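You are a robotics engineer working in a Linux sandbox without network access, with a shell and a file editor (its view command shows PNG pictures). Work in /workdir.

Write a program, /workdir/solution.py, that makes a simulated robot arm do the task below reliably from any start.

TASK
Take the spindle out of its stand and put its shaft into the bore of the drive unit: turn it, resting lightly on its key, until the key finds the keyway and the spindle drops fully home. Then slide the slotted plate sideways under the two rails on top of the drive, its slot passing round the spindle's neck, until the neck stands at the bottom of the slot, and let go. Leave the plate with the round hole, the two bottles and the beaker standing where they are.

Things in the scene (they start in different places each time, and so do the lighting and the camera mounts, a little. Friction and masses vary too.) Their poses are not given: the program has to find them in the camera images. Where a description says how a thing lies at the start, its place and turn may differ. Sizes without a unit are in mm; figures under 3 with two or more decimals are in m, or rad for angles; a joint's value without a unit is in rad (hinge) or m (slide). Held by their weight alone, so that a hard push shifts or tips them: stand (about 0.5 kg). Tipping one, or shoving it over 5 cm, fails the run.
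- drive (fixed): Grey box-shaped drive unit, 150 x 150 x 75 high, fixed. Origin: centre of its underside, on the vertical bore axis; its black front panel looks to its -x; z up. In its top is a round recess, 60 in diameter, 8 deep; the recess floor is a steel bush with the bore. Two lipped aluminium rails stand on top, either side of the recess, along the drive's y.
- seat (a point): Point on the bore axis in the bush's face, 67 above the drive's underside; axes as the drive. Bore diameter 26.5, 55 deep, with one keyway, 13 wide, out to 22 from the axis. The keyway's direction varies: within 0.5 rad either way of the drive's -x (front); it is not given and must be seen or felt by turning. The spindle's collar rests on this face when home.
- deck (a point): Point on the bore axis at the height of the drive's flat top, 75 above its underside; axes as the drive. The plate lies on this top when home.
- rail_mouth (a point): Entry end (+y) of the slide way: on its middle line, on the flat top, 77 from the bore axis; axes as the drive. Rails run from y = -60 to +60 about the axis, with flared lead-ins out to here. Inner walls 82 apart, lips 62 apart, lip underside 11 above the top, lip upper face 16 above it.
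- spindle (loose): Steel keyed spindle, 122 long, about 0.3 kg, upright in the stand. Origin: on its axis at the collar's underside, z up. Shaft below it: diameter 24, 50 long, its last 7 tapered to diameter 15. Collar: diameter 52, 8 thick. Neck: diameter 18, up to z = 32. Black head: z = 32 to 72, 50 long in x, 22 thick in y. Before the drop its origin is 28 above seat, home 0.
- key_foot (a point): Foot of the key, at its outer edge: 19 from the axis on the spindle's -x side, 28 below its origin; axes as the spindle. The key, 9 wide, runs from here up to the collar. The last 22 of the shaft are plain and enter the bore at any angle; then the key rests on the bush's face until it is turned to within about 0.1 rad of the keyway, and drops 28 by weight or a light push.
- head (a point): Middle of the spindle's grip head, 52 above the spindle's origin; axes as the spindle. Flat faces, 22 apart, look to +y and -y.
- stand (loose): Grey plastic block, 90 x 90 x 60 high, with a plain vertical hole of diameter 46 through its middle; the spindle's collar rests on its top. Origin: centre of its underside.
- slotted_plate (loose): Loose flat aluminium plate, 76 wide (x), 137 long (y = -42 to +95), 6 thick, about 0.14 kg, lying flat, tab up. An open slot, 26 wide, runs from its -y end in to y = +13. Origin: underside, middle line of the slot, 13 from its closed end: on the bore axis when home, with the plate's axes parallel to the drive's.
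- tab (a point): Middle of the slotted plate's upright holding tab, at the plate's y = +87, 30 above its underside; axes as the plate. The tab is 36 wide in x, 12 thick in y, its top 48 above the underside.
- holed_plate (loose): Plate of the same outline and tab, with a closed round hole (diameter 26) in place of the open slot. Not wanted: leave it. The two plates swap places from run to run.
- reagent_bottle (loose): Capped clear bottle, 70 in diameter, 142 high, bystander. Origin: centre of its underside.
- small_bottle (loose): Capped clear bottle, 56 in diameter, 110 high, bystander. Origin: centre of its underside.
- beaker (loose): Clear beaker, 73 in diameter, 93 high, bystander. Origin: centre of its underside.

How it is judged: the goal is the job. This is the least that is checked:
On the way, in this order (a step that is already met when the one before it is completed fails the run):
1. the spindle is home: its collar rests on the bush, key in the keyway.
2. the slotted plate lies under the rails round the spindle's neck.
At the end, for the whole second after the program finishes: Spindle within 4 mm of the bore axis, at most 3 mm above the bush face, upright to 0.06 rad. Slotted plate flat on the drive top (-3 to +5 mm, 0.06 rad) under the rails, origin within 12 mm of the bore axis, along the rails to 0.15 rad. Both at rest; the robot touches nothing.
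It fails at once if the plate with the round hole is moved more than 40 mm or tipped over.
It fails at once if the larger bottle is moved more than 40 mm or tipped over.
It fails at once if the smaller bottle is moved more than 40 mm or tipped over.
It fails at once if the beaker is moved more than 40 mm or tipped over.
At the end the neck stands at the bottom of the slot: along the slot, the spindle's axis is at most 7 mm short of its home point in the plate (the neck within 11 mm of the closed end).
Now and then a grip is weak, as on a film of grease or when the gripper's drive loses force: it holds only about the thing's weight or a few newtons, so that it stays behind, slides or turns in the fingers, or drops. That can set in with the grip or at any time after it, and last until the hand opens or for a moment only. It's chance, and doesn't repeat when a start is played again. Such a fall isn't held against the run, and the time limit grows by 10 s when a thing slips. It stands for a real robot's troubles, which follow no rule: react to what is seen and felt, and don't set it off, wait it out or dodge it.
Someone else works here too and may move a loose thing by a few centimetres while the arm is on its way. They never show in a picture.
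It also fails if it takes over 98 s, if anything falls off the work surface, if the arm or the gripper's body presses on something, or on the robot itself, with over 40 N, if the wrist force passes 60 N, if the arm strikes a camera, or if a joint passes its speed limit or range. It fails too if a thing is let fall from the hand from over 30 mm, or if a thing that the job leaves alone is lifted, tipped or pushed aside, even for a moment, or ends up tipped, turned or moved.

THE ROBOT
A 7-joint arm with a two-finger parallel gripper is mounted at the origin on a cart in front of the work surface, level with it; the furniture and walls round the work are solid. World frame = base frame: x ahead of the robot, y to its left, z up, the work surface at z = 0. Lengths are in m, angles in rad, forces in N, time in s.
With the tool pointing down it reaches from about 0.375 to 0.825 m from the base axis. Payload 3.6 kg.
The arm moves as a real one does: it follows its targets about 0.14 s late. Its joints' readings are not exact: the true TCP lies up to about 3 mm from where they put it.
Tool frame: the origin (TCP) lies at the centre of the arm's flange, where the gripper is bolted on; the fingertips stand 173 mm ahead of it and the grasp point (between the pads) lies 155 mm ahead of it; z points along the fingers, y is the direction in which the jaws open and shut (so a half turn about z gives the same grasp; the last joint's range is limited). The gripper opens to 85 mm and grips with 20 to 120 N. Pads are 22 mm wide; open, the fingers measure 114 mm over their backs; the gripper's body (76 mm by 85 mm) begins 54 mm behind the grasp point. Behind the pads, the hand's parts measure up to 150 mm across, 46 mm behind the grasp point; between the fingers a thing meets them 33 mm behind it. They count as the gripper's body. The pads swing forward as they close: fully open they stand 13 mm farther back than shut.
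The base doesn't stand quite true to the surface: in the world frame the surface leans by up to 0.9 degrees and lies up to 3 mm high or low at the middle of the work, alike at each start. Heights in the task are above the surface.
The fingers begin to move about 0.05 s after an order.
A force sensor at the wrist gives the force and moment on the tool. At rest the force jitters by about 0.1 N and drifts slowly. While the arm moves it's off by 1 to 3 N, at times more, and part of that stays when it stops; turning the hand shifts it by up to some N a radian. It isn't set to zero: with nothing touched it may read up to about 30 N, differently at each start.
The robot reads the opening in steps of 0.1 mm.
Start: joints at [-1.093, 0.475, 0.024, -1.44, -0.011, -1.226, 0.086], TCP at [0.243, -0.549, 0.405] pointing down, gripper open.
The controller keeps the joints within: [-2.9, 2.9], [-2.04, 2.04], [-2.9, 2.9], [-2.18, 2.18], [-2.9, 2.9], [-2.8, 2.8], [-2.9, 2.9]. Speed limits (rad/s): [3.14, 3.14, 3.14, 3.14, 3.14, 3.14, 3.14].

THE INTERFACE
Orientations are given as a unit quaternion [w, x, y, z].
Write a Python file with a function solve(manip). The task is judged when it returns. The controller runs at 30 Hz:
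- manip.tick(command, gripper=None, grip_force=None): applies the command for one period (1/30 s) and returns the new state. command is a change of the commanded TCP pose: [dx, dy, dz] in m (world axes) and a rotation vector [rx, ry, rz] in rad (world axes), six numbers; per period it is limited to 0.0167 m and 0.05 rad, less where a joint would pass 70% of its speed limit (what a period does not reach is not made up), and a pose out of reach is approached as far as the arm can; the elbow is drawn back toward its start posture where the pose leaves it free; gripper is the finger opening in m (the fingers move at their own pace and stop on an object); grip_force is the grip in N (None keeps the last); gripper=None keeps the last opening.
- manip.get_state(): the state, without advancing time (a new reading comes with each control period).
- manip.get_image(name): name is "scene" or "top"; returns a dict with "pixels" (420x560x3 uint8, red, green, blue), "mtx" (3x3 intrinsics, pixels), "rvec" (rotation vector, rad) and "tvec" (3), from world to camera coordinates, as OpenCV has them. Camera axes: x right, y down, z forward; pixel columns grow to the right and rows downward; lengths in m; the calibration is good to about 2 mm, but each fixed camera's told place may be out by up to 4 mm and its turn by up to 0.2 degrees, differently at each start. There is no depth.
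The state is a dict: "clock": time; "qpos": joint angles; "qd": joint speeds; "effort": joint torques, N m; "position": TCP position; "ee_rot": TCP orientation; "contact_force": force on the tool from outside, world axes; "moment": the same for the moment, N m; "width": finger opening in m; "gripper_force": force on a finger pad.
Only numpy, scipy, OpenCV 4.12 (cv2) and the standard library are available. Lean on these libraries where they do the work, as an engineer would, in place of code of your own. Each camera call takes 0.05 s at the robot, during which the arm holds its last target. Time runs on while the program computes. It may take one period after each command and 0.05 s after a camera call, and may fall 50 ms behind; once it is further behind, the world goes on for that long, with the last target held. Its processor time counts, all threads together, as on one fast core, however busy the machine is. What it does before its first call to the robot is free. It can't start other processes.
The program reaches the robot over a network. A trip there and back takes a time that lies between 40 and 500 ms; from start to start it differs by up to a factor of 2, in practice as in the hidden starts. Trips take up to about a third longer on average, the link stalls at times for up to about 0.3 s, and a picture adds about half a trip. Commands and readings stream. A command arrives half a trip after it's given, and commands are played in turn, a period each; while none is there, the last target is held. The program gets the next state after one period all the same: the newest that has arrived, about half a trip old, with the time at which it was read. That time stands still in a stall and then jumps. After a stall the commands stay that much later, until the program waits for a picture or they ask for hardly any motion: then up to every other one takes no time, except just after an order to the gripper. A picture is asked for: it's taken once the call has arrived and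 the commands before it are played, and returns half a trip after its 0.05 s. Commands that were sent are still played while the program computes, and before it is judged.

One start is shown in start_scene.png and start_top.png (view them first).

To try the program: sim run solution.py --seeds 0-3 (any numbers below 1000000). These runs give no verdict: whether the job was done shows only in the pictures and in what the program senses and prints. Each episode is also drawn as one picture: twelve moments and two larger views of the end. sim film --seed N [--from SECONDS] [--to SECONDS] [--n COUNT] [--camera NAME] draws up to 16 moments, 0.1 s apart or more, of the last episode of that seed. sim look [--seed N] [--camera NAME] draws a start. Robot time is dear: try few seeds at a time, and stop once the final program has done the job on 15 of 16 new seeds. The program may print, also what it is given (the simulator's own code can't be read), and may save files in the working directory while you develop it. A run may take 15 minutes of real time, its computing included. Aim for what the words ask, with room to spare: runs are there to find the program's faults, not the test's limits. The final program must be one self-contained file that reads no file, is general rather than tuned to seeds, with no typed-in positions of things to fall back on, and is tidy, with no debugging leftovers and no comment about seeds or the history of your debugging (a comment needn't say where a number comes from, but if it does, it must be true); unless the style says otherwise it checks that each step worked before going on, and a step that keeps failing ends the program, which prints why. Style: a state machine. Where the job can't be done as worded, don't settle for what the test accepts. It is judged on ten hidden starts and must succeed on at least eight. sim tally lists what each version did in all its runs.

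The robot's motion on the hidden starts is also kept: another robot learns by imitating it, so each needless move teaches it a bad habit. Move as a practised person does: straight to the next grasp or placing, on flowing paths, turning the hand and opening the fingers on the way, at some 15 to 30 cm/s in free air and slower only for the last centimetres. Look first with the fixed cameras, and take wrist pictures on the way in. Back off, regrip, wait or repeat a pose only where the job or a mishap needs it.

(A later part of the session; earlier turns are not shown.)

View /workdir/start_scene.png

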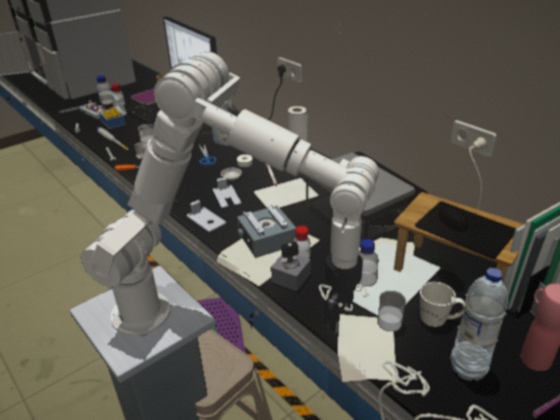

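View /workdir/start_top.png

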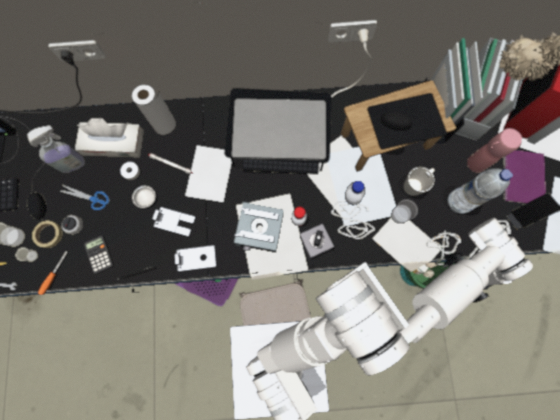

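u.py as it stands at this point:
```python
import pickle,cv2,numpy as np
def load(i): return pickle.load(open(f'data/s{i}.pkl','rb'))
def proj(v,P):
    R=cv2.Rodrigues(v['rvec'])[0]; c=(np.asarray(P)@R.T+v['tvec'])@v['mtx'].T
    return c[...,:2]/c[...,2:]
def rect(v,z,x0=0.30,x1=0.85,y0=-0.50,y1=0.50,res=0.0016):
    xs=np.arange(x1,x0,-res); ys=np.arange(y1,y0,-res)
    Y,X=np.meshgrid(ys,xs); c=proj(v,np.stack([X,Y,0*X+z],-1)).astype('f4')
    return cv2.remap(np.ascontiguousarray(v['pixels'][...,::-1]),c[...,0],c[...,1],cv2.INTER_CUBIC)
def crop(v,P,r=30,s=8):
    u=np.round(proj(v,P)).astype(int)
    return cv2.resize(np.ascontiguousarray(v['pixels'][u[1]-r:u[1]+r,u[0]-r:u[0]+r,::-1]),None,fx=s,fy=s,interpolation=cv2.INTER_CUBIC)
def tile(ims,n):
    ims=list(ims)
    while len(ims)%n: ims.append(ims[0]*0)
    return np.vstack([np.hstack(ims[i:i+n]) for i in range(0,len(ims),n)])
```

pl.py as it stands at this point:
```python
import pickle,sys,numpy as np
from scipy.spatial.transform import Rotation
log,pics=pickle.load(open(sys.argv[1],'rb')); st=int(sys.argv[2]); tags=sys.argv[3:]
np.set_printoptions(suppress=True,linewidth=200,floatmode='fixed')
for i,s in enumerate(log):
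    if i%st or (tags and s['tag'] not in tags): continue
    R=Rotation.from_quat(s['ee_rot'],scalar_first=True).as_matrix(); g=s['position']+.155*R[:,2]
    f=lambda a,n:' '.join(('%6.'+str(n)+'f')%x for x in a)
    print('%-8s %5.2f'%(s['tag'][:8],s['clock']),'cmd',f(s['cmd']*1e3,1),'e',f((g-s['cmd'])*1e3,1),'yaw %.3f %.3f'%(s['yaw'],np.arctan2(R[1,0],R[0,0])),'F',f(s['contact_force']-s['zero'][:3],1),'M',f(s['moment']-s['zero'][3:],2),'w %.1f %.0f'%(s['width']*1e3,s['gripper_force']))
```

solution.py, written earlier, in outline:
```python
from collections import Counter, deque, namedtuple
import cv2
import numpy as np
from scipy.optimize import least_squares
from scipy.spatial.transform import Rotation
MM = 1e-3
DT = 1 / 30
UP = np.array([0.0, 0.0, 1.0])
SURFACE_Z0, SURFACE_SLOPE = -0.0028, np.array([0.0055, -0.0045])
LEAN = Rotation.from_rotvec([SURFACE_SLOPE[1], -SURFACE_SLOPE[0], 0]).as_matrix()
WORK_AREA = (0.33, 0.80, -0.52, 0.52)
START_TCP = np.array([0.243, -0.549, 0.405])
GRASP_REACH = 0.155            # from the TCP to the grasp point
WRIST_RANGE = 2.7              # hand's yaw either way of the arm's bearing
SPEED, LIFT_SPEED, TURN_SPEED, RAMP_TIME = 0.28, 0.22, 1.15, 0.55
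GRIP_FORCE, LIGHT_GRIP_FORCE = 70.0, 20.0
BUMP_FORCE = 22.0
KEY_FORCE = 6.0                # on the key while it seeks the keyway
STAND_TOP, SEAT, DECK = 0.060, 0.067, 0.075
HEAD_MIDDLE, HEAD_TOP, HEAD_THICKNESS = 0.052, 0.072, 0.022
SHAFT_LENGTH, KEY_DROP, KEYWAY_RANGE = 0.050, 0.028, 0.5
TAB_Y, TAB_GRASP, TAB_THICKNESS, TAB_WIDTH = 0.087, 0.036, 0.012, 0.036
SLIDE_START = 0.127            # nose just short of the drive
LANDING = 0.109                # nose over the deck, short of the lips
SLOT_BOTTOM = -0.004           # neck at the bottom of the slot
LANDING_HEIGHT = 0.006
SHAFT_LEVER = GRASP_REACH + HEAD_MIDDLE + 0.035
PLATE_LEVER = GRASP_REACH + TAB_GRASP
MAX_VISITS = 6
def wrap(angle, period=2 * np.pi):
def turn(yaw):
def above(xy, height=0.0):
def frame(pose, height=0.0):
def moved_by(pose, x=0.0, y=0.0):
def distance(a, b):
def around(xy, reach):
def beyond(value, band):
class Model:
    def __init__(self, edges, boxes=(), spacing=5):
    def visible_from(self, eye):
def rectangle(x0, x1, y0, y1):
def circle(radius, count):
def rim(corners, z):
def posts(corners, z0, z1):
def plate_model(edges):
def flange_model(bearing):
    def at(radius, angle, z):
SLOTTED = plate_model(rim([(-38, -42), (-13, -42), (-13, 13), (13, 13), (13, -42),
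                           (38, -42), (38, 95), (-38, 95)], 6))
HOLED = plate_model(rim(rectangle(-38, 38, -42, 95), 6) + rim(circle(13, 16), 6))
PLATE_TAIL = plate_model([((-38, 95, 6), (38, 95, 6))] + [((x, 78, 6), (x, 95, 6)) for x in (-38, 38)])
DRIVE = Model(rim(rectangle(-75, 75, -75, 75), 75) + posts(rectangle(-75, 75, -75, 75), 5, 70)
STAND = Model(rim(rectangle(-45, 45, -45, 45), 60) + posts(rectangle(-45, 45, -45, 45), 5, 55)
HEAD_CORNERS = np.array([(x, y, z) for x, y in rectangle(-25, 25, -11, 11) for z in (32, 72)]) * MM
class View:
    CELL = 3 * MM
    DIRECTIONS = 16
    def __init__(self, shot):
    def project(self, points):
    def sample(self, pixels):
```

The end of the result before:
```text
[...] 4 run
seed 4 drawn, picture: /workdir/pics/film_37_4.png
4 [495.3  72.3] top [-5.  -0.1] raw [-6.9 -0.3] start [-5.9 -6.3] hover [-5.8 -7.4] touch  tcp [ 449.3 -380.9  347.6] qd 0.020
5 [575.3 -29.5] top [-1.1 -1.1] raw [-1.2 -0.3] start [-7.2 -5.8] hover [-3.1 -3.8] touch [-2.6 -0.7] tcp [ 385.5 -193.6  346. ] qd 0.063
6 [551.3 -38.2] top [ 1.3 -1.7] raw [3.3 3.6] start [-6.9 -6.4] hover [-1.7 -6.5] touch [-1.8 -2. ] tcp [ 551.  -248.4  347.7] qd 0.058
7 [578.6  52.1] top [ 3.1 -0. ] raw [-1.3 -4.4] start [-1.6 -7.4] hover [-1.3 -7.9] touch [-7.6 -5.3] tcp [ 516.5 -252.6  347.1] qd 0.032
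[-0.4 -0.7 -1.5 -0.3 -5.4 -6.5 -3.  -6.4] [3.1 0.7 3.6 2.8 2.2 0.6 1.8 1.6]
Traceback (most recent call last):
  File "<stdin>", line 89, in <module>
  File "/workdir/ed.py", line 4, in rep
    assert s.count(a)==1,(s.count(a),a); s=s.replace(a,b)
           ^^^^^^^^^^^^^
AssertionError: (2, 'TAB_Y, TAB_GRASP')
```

```bash
cd /workdir; cat > t12.py <<'E'
from u import crop,tile; from solution import *; import pickle,sys
np.set_printoptions(suppress=True,linewidth=200,precision=1)
ims=[]
for k in sys.argv[1:]:
    log,pics=pickle.load(open(f'logs/L{k}.pkl','rb')); P=[p for p in pics if p[3]=='approach_plate'][:3]
    for n,im,s,tag,j in P:
        v=View(im); v2=View(pics[2][1]); v2.aim_at_flange(pics[2][2]['position']); v.R=v2.R; p0=j['plate_in_scene']
        print(k,end=' ')
        c=above(p0,.02); u0=np.round(View(im).project(c)).astype(int)-40; I=(255*(crop(im,c,40,6)/255)**.7).astype('u1'); best=None
        for sc,p in v.search(SLOTTED,around(p0,.07),p0[2]+np.arange(-.4,.41,.1),4):
            p=v.refine(SLOTTED,p); su=v.support(SLOTTED,p); print((p-p0)*1e3,'%.2f %.2f |'%(sc,su),end=' ')
            if best is None or su>best[0]: best=su,p
        print(); R,t=frame(best[1])
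        for q in v.project(SLOTTED.points@R.T+t): cv2.circle(I,tuple(np.round((q-u0+.5)*6).astype(int)),1,(0,0,255),-1)
        ims.append(I)
cv2.imwrite('a.png',tile(ims,4))
E
python3 t12.py 4 5 6;  python3 pl.py logs/L4.pkl 3 | awk '$2>21.5 && $2<23.6 || $2>31.8'
```

View /workdir/a.png

```text
5 [-0.9 -1.4 -7.7] 0.58 0.51 | [  57.    57.5 -182.7] 0.35 0.22 | [ 6.9 22.1 13.7] 0.34 0.32 | [-24.    3.4 160.9] 0.33 0.29 | 
5 [-1.   2.5 -2.8] 0.61 0.48 | [  65.9   47.4 -369.6] 0.39 0.21 | [ -17.7  -23.9 -231.6] 0.35 0.19 | [-24.5   6.3 113.6] 0.34 0.28 | 
5 [ -2.1  -9.2 -12. ] 0.52 0.43 | [  61.3   30.1 -336.2] 0.38 0.22 | [-24.6  -6.7 173.7] 0.34 0.29 | [  7.8 -13.7 366.8] 0.31 0.21 | 
6 [-2.5 -2.5 -5.3] 0.74 0.53 | [ -1.4 -25.9 286.1] 0.41 0.30 | [   7.1   17.3 -254.6] 0.37 0.32 | [-25.4   3.   14.1] 0.34 0.35 | 
6 [ -4.2 -21.8  32. ] 0.69 0.51 | [ -7.4 -45.9 155.8] 0.39 0.36 | [   5.5   -0.9 -364.6] 0.36 0.27 | [  2.1  29.3 162.7] 0.34 0.27 | 
6 [ 1.8 -3.4 -7.5] 0.71 0.56 | [   4.6   21.6 -182.9] 0.37 0.29 | [-22.2   1.4  46.5] 0.36 0.33 | [ -0.8 -26.6 179. ] 0.36 0.30 |
```

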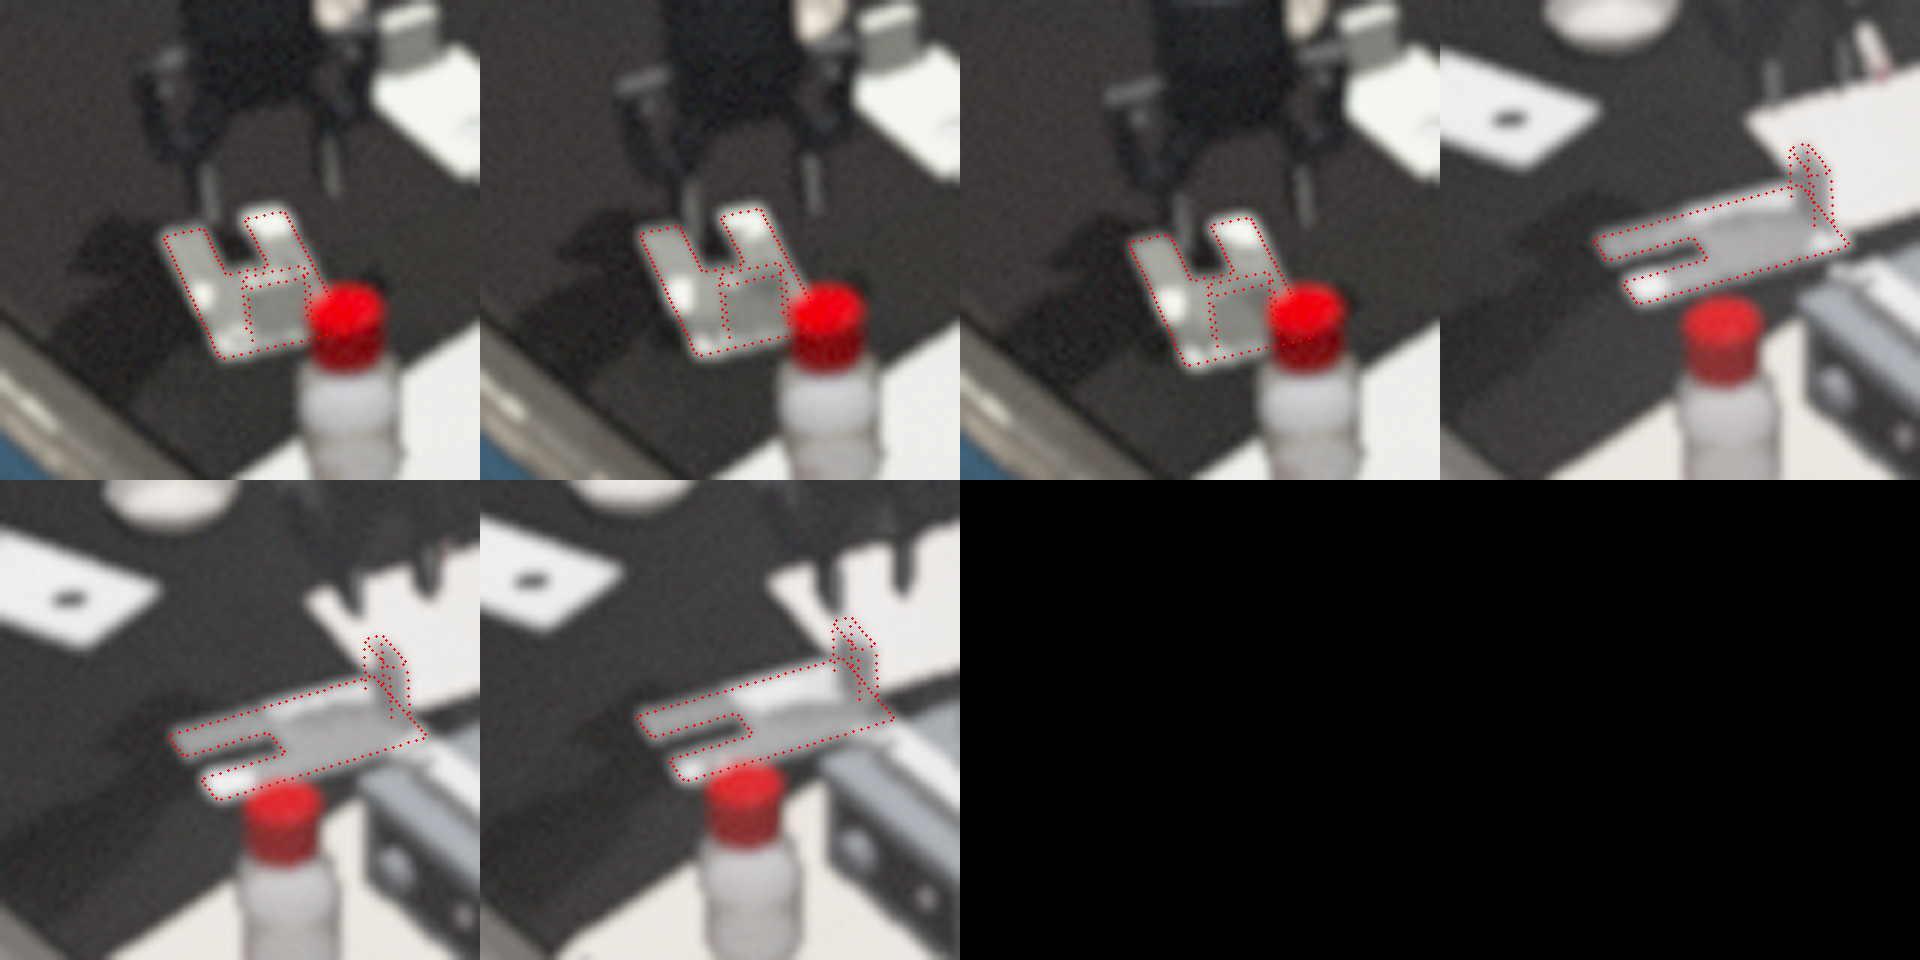

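```bash
cd /workdir; python3 pl.py logs/L6.pkl 4 | awk '$2>23.8 && $2<33.2' | cut -c1-150; sim film --seed 6 --from 27.5 --to 32.5 --n 12 --camera top;  sim film --seed 4 --from 27.5 --to 32.5 --n 12
```

```text
land_pla 23.88 cmd  564.2  153.9  107.3 e   -0.4    0.4    4.9 yaw -0.073 -0.077 F    0.0    0.0   -0.5 M   0.02  -0.00   0.01 w 10.9 71
land_pla 24.01 cmd  564.2  153.9  106.0 e   -0.6    0.3    4.4 yaw -0.073 -0.076 F    1.4    0.4   -0.6 M   0.03  -0.14   0.09 w 10.9 71
land_pla 24.15 cmd  564.2  153.9  104.7 e   -0.9    0.2    3.8 yaw -0.073 -0.076 F    1.6    0.8    1.3 M  -0.03  -0.33   0.16 w 10.9 72
slide_pl 24.26 cmd  564.2  153.9  109.2 e   -0.7    0.4   -1.3 yaw -0.073 -0.076 F    0.9    0.4    4.7 M  -0.51  -0.16   0.10 w 10.9 72
slide_pl 24.42 cmd  564.0  150.6  109.3 e   -0.6    3.8   -2.3 yaw -0.073 -0.072 F    0.4    0.9    7.5 M  -0.71  -0.13   0.04 w 10.9 72
slide_pl 24.54 cmd  563.7  147.3  109.7 e   -0.7    7.3   -3.6 yaw -0.073 -0.069 F   -0.2    0.5   11.3 M  -1.26   0.03   0.01 w 10.9 73
slide_pl 24.68 cmd  563.5  143.9  110.4 e   -0.1   10.6   -4.2 yaw -0.073 -0.071 F    0.1   -0.3   10.0 M  -1.29   0.05   0.00 w 10.9 73
slide_pl 24.78 cmd  563.2  140.5  111.0 e   -0.3   13.8   -4.4 yaw -0.073 -0.068 F   -0.0    0.6    8.4 M  -0.87  -0.22   0.06 w 10.9 72
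slide_pl 24.93 cmd  563.0  136.6  111.3 e   -0.0   16.3   -4.5 yaw -0.073 -0.065 F    0.9    0.9    7.9 M  -0.69  -0.17   0.05 w 10.9 72
slide_pl 25.07 cmd  562.4  128.1  111.8 e    0.9   23.8   -4.2 yaw -0.073 -0.067 F    0.8    2.1    8.4 M  -0.64  -0.12   0.05 w 10.9 72
slide_pl 25.21 cmd  561.7  118.8  112.2 e    2.1   30.5   -3.8 yaw -0.073 -0.067 F    2.7    4.6    4.6 M   0.37  -0.41   0.09 w 10.9 72
set_plat 25.34 cmd  564.0  149.9  112.1 e   -0.2   -1.4   -2.6 yaw -0.073 -0.067 F    4.9   12.1    3.5 M   2.07  -0.80   0.02 w 10.9 72
set_plat 25.48 cmd  564.0  150.2  112.1 e    0.2   -3.7   -1.3 yaw -0.073 -0.064 F    0.5    7.0    5.9 M   0.63  -0.02   0.02 w 10.9 71
set_plat 25.61 cmd  564.2  152.7  112.1 e   -1.1  -28.2   -2.2 yaw -0.073 -0.075 F    3.3   -0.2   -1.1 M   0.08  -0.75   0.39 w 10.9 71
set_plat 25.75 cmd  564.6  158.4  112.1 e   -1.9  -43.7   -1.3 yaw -0.073 -0.081 F    3.5   -2.5   -1.2 M  -0.36  -0.75   0.55 w 10.9 72
set_plat 25.88 cmd  565.1  165.3  112.1 e   -2.8  -37.9   -0.1 yaw -0.073 -0.071 F    5.3   -1.6   -0.1 M  -0.23  -1.05   0.61 w 10.9 72
set_plat 26.00 cmd  565.5  170.2  112.0 e   -3.5  -36.7    0.7 yaw -0.073 -0.065 F    5.3   -1.2   -0.9 M  -0.19  -1.07   0.65 w 10.9 72
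set_plat 26.11 cmd  565.6  171.9  112.0 e   -2.8  -37.9    1.6 yaw -0.073 -0.072 F    4.6   -1.2   -1.1 M  -0.08  -0.99   0.59 w 10.9 72
set_plat 26.27 cmd  565.6  172.1  112.1 e   -1.8  -32.3    1.0 yaw -0.073 -0.076 F    0.8    0.5   -0.0 M   0.02  -0.00   0.05 w 10.9 72
set_plat 26.41 cmd  565.6  172.1  116.7 e   -1.5  -25.7   -4.1 yaw -0.073 -0.075 F    0.3    0.2    0.4 M  -0.09  -0.02   0.09 w 10.9 72
set_plat 26.55 cmd  565.8  172.1  134.8 e   -2.2  -21.3  -22.6 yaw -0.080 -0.079 F   -0.7    1.8    0.7 M   0.26   0.07  -0.03 w 10.9 72
set_plat 26.64 cmd  566.9  172.4  152.9 e   -3.8  -19.8  -40.9 yaw -0.131 -0.078 F   -0.7    2.1    0.3 M   0.26   0.22  -0.15 w 10.9 71
set_plat 26.81 cmd  569.4  173.0  157.5 e   -6.7  -19.5  -44.5 yaw -0.248 -0.076 F   -0.3    2.3   -0.3 M   0.48   0.10  -0.12 w 10.9 71
set_plat 26.95 cmd  572.6  173.8  157.6 e  -11.9  -20.9  -32.7 yaw -0.398 -0.082 F   -4.0    1.2   -1.2 M   0.16   1.02  -0.60 w 10.9 71
set_plat 27.08 cmd  575.9  174.6  157.6 e  -13.1  -23.5  -13.5 yaw -0.550 -0.124 F   -4.4    1.4    1.7 M   0.16   1.00  -0.61 w 10.9 71
set_plat 27.20 cmd  579.2  175.4  157.6 e  -13.0  -26.2   -4.5 yaw -0.703 -0.205 F   -4.7    0.9    0.2 M   0.18   0.97  -0.61 w 10.9 71
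set_plat 27.35 cmd  582.5  176.2  157.6 e  -12.6  -26.6    1.2 yaw -0.856 -0.356 F   -4.3    0.3    0.9 M   0.20   0.96  -0.61 w 10.9 71
set_plat 27.47 cmd  585.7  177.0  157.6 e  -13.3  -26.7    1.7 yaw -1.009 -0.488 F   -4.0    2.1    0.3 M   0.19   0.96  -0.62 w 10.9 71
set_plat 27.62 cmd  589.0  177.8  157.6 e  -12.9  -26.5    1.8 yaw -1.162 -0.661 F   -3.0    1.3   -0.2 M   0.20   0.95  -0.60 w 10.9 71
set_plat 27.73 cmd  592.3  178.6  157.6 e  -13.3  -26.6    1.8 yaw -1.315 -0.794 F   -4.1    1.5   -0.0 M   0.21   0.94  -0.59 w 10.9 71
set_plat 27.88 cmd  595.6  179.4  155.1 e  -12.9  -26.5    4.3 yaw -1.467 -0.966 F   -2.8    1.6    0.3 M   0.20   0.92  -0.53 w 10.9 71
set_plat 27.98 cmd  598.9  180.2  142.7 e  -13.7  -26.6   16.7 yaw -1.619 -1.081 F   -2.7    0.4    1.3 M   0.20   0.91  -0.49 w 10.9 71
set_plat 28.14 cmd  601.7  180.9  119.0 e  -12.6  -26.3   40.3 yaw -1.749 -1.262 F   -2.4    1.9    1.7 M   0.20   0.88  -0.42 w 10.9 71
set_plat 28.26 cmd  603.1  181.3   93.7 e  -11.0  -26.0   64.7 yaw -1.816 -1.396 F   -1.4    2.0    0.5 M   0.19   0.86  -0.38 w 10.9 71
set_plat 28.42 cmd  603.4  181.3   78.2 e   -7.8  -25.1   70.9 yaw -1.830 -1.576 F   -1.0    1.4    2.2 M   0.18   0.84  -0.29 w 10.9 71
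set_plat 28.53 cmd  603.4  181.4   73.9 e   -3.7  -23.7   59.5 yaw -1.830 -1.697 F   -2.1    0.7    1.3 M   0.17   0.86  -0.23 w 10.9 71
set_plat 28.67 cmd  603.4  181.4   73.8 e   -0.5  -22.5   35.9 yaw -1.830 -1.792 F    0.7   -0.7   -1.5 M  -0.01  -0.03   0.07 w 10.9 71
set_plat 28.81 cmd  603.4  181.4   73.8 e   -0.0  -22.5   14.6 yaw -1.830 -1.832 F    0.8   -0.7   -1.3 M  -0.04  -0.03   0.10 w 10.9 71
set_plat 28.94 cmd  603.4  181.4   71.8 e   -1.0  -21.2    6.1 yaw -1.830 -1.838 F    0.0    0.3   -1.8 M  -0.01  -0.02   0.10 w 10.9 71
set_plat 29.07 cmd  603.4  181.4   69.8 e   -1.2  -21.1    5.0 yaw -1.830 -1.837 F    0.6   -0.2   -1.0 M  -0.01  -0.04   0.09 w 10.9 71
set_plat 29.20 cmd  603.4  181.4   67.8 e   -1.8  -21.1    5.0 yaw -1.830 -1.836 F    0.4   -0.4   -1.1 M  -0.01  -0.02   0.10 w 10.9 71
set_plat 29.34 cmd  603.4  181.4   65.8 e   -2.1  -21.2    4.7 yaw -1.830 -1.835 F    0.4   -0.3   -1.1 M  -0.01  -0.02   0.09 w 10.9 71
set_plat 29.47 cmd  603.4  181.4   63.8 e   -2.2  -21.3    4.7 yaw -1.830 -1.835 F    0.7   -0.7   -0.8 M  -0.01  -0.02   0.09 w 10.9 71
set_plat 29.61 cmd  603.4  181.4   61.8 e   -2.0  -21.2    5.5 yaw -1.830 -1.835 F    1.0   -0.5   -0.9 M  -0.02  -0.03   0.08 w 10.9 71
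set_plat 29.73 cmd  603.4  181.4   59.8 e   -1.8  -21.2    6.2 yaw -1.830 -1.835 F    0.5   -0.5   -0.9 M  -0.02  -0.03   0.09 w 10.9 71
set_plat 29.88 cmd  603.4  181.4   57.8 e   -1.7  -21.1    6.4 yaw -1.830 -1.835 F    0.5   -0.4   -0.6 M  -0.01  -0.02   0.09 w 10.9 71
set_plat 29.98 cmd  603.4  181.4   55.8 e   -1.7  -21.1    7.0 yaw -1.830 -1.835 F    0.7   -0.3   -0.5 M  -0.00  -0.01   0.09 w 10.9 71
set_plat 30.14 cmd  603.4  181.4   53.8 e   -1.5  -21.0    7.1 yaw -1.830 -1.835 F    0.6   -0.5   -0.5 M  -0.01  -0.02   0.09 w 10.9 71
set_plat 30.28 cmd  603.4  181.4   51.8 e   -1.4  -21.0    7.5 yaw -1.830 -1.835 F    0.9   -0.4   -0.4 M  -0.02  -0.02   0.10 w 10.9 71
set_plat 30.42 cmd  603.4  181.4   49.8 e   -1.2  -20.9    8.1 yaw -1.830 -1.835 F    0.2   -0.6   -0.7 M  -0.02  -0.02   0.10 w 10.9 71
set_plat 30.55 cmd  603.4  181.4   47.8 e   -1.0  -20.8    8.7 yaw -1.830 -1.835 F    0.4   -0.8   -0.4 M  -0.01  -0.01   0.10 w 10.9 71
set_plat 30.68 cmd  603.4  181.4   45.8 e   -1.2  -20.9    8.0 yaw -1.830 -1.835 F    0.2    0.0   -0.8 M  -0.01  -0.02   0.09 w 10.9 71
set_plat 30.82 cmd  603.4  181.4   43.8 e   -1.5  -21.0    7.2 yaw -1.830 -1.835 F    0.6   -0.6   -1.0 M  -0.02  -0.03   0.08 w 10.9 71
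set_plat 30.84 cmd  603.4  181.4   42.3 e   -1.5  -21.0    8.2 yaw -1.830 -1.835 F    1.0   -0.3   -1.1 M  -0.01  -0.02   0.08 w 10.9 71
set_plat 31.07 cmd  603.4  181.4   41.3 e   -1.6  -21.1    5.2 yaw -1.830 -1.835 F    0.0   -0.6   -0.8 M  -0.01  -0.01   0.10 w 10.9 71
set_plat 31.22 cmd  603.4  181.4   39.3 e   -1.7  -21.1    5.0 yaw -1.830 -1.835 F    0.5   -0.3   -0.8 M  -0.01  -0.02   0.09 w 10.9 71
set_plat 31.34 cmd  603.4  181.4   37.3 e   -1.7  -21.1    5.3 yaw -1.830 -1.835 F    0.2   -0.3   -0.9 M  -0.01  -0.01   0.09 w 10.9 71
set_plat 31.47 cmd  603.4  181.4   35.3 e   -1.6  -21.1    6.5 yaw -1.830 -1.835 F    0.1   -0.5   -0.5 M  -0.02  -0.00   0.09 w 10.9 71
set_plat 31.60 cmd  603.4  181.4   33.8 e   -1.7  -21.1    6.2 yaw -1.830 -1.835 F    0.1   -0.6   -1.2 M  -0.02  -0.02   0.10 w 10.9 71
set_plat 31.74 cmd  603.4  181.4   33.8 e   -1.7  -21.1    4.1 yaw -1.830 -1.835 F    0.4   -0.5   -0.9 M  -0.02  -0.01   0.10 w 10.9 71
approach 31.88 cmd  603.4  181.4   33.8 e   -1.7  -21.1    1.9 yaw -1.830 -1.835 F    0.4   -0.3   -0.5 M  -0.01  -0.01   0.09 w 10.9 71
approach 32.01 cmd  603.4  181.4   36.6 e   -1.6  -21.1   -2.4 yaw -1.830 -1.835 F    0.2   -0.4    0.8 M   0.01   0.05   0.09 w 18.1 0
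approach 32.15 cmd  603.4  181.4   50.0 e   -1.6  -21.1  -16.4 yaw -1.830 -1.835 F    0.5   -0.3    0.9 M   0.02   0.05   0.09 w 37.5 0
approach 32.28 cmd  603.4  181.4   73.4 e   -1.8  -21.2  -40.2 yaw -1.830 -1.835 F    0.3   -0.7    0.8 M   0.01   0.05   0.09 w 37.9 0
approach 32.42 cmd  603.4  181.4   92.8 e   -2.0  -21.3  -59.9 yaw -1.830 -1.835 F    0.9   -0.4    0.6 M   0.02   0.01   0.09 w 37.9 0
approach 32.55 cmd  603.4  181.4  100.1 e   -4.5  -22.1  -58.9 yaw -1.830 -1.835 F    0.1   -1.1    0.1 M   0.01   0.05   0.09 w 37.9 0
grasp_pl 33.17 cmd  603.4  181.3  100.7 e   -2.0  -21.1   -0.9 yaw -1.830 -1.835 F    0.1    0.0    0.3 M  -0.00  -0.01   0.00 w 37.9 0
picture: /workdir/pics/part_0_6.png
picture: /workdir/pics/part_1_4.png
```

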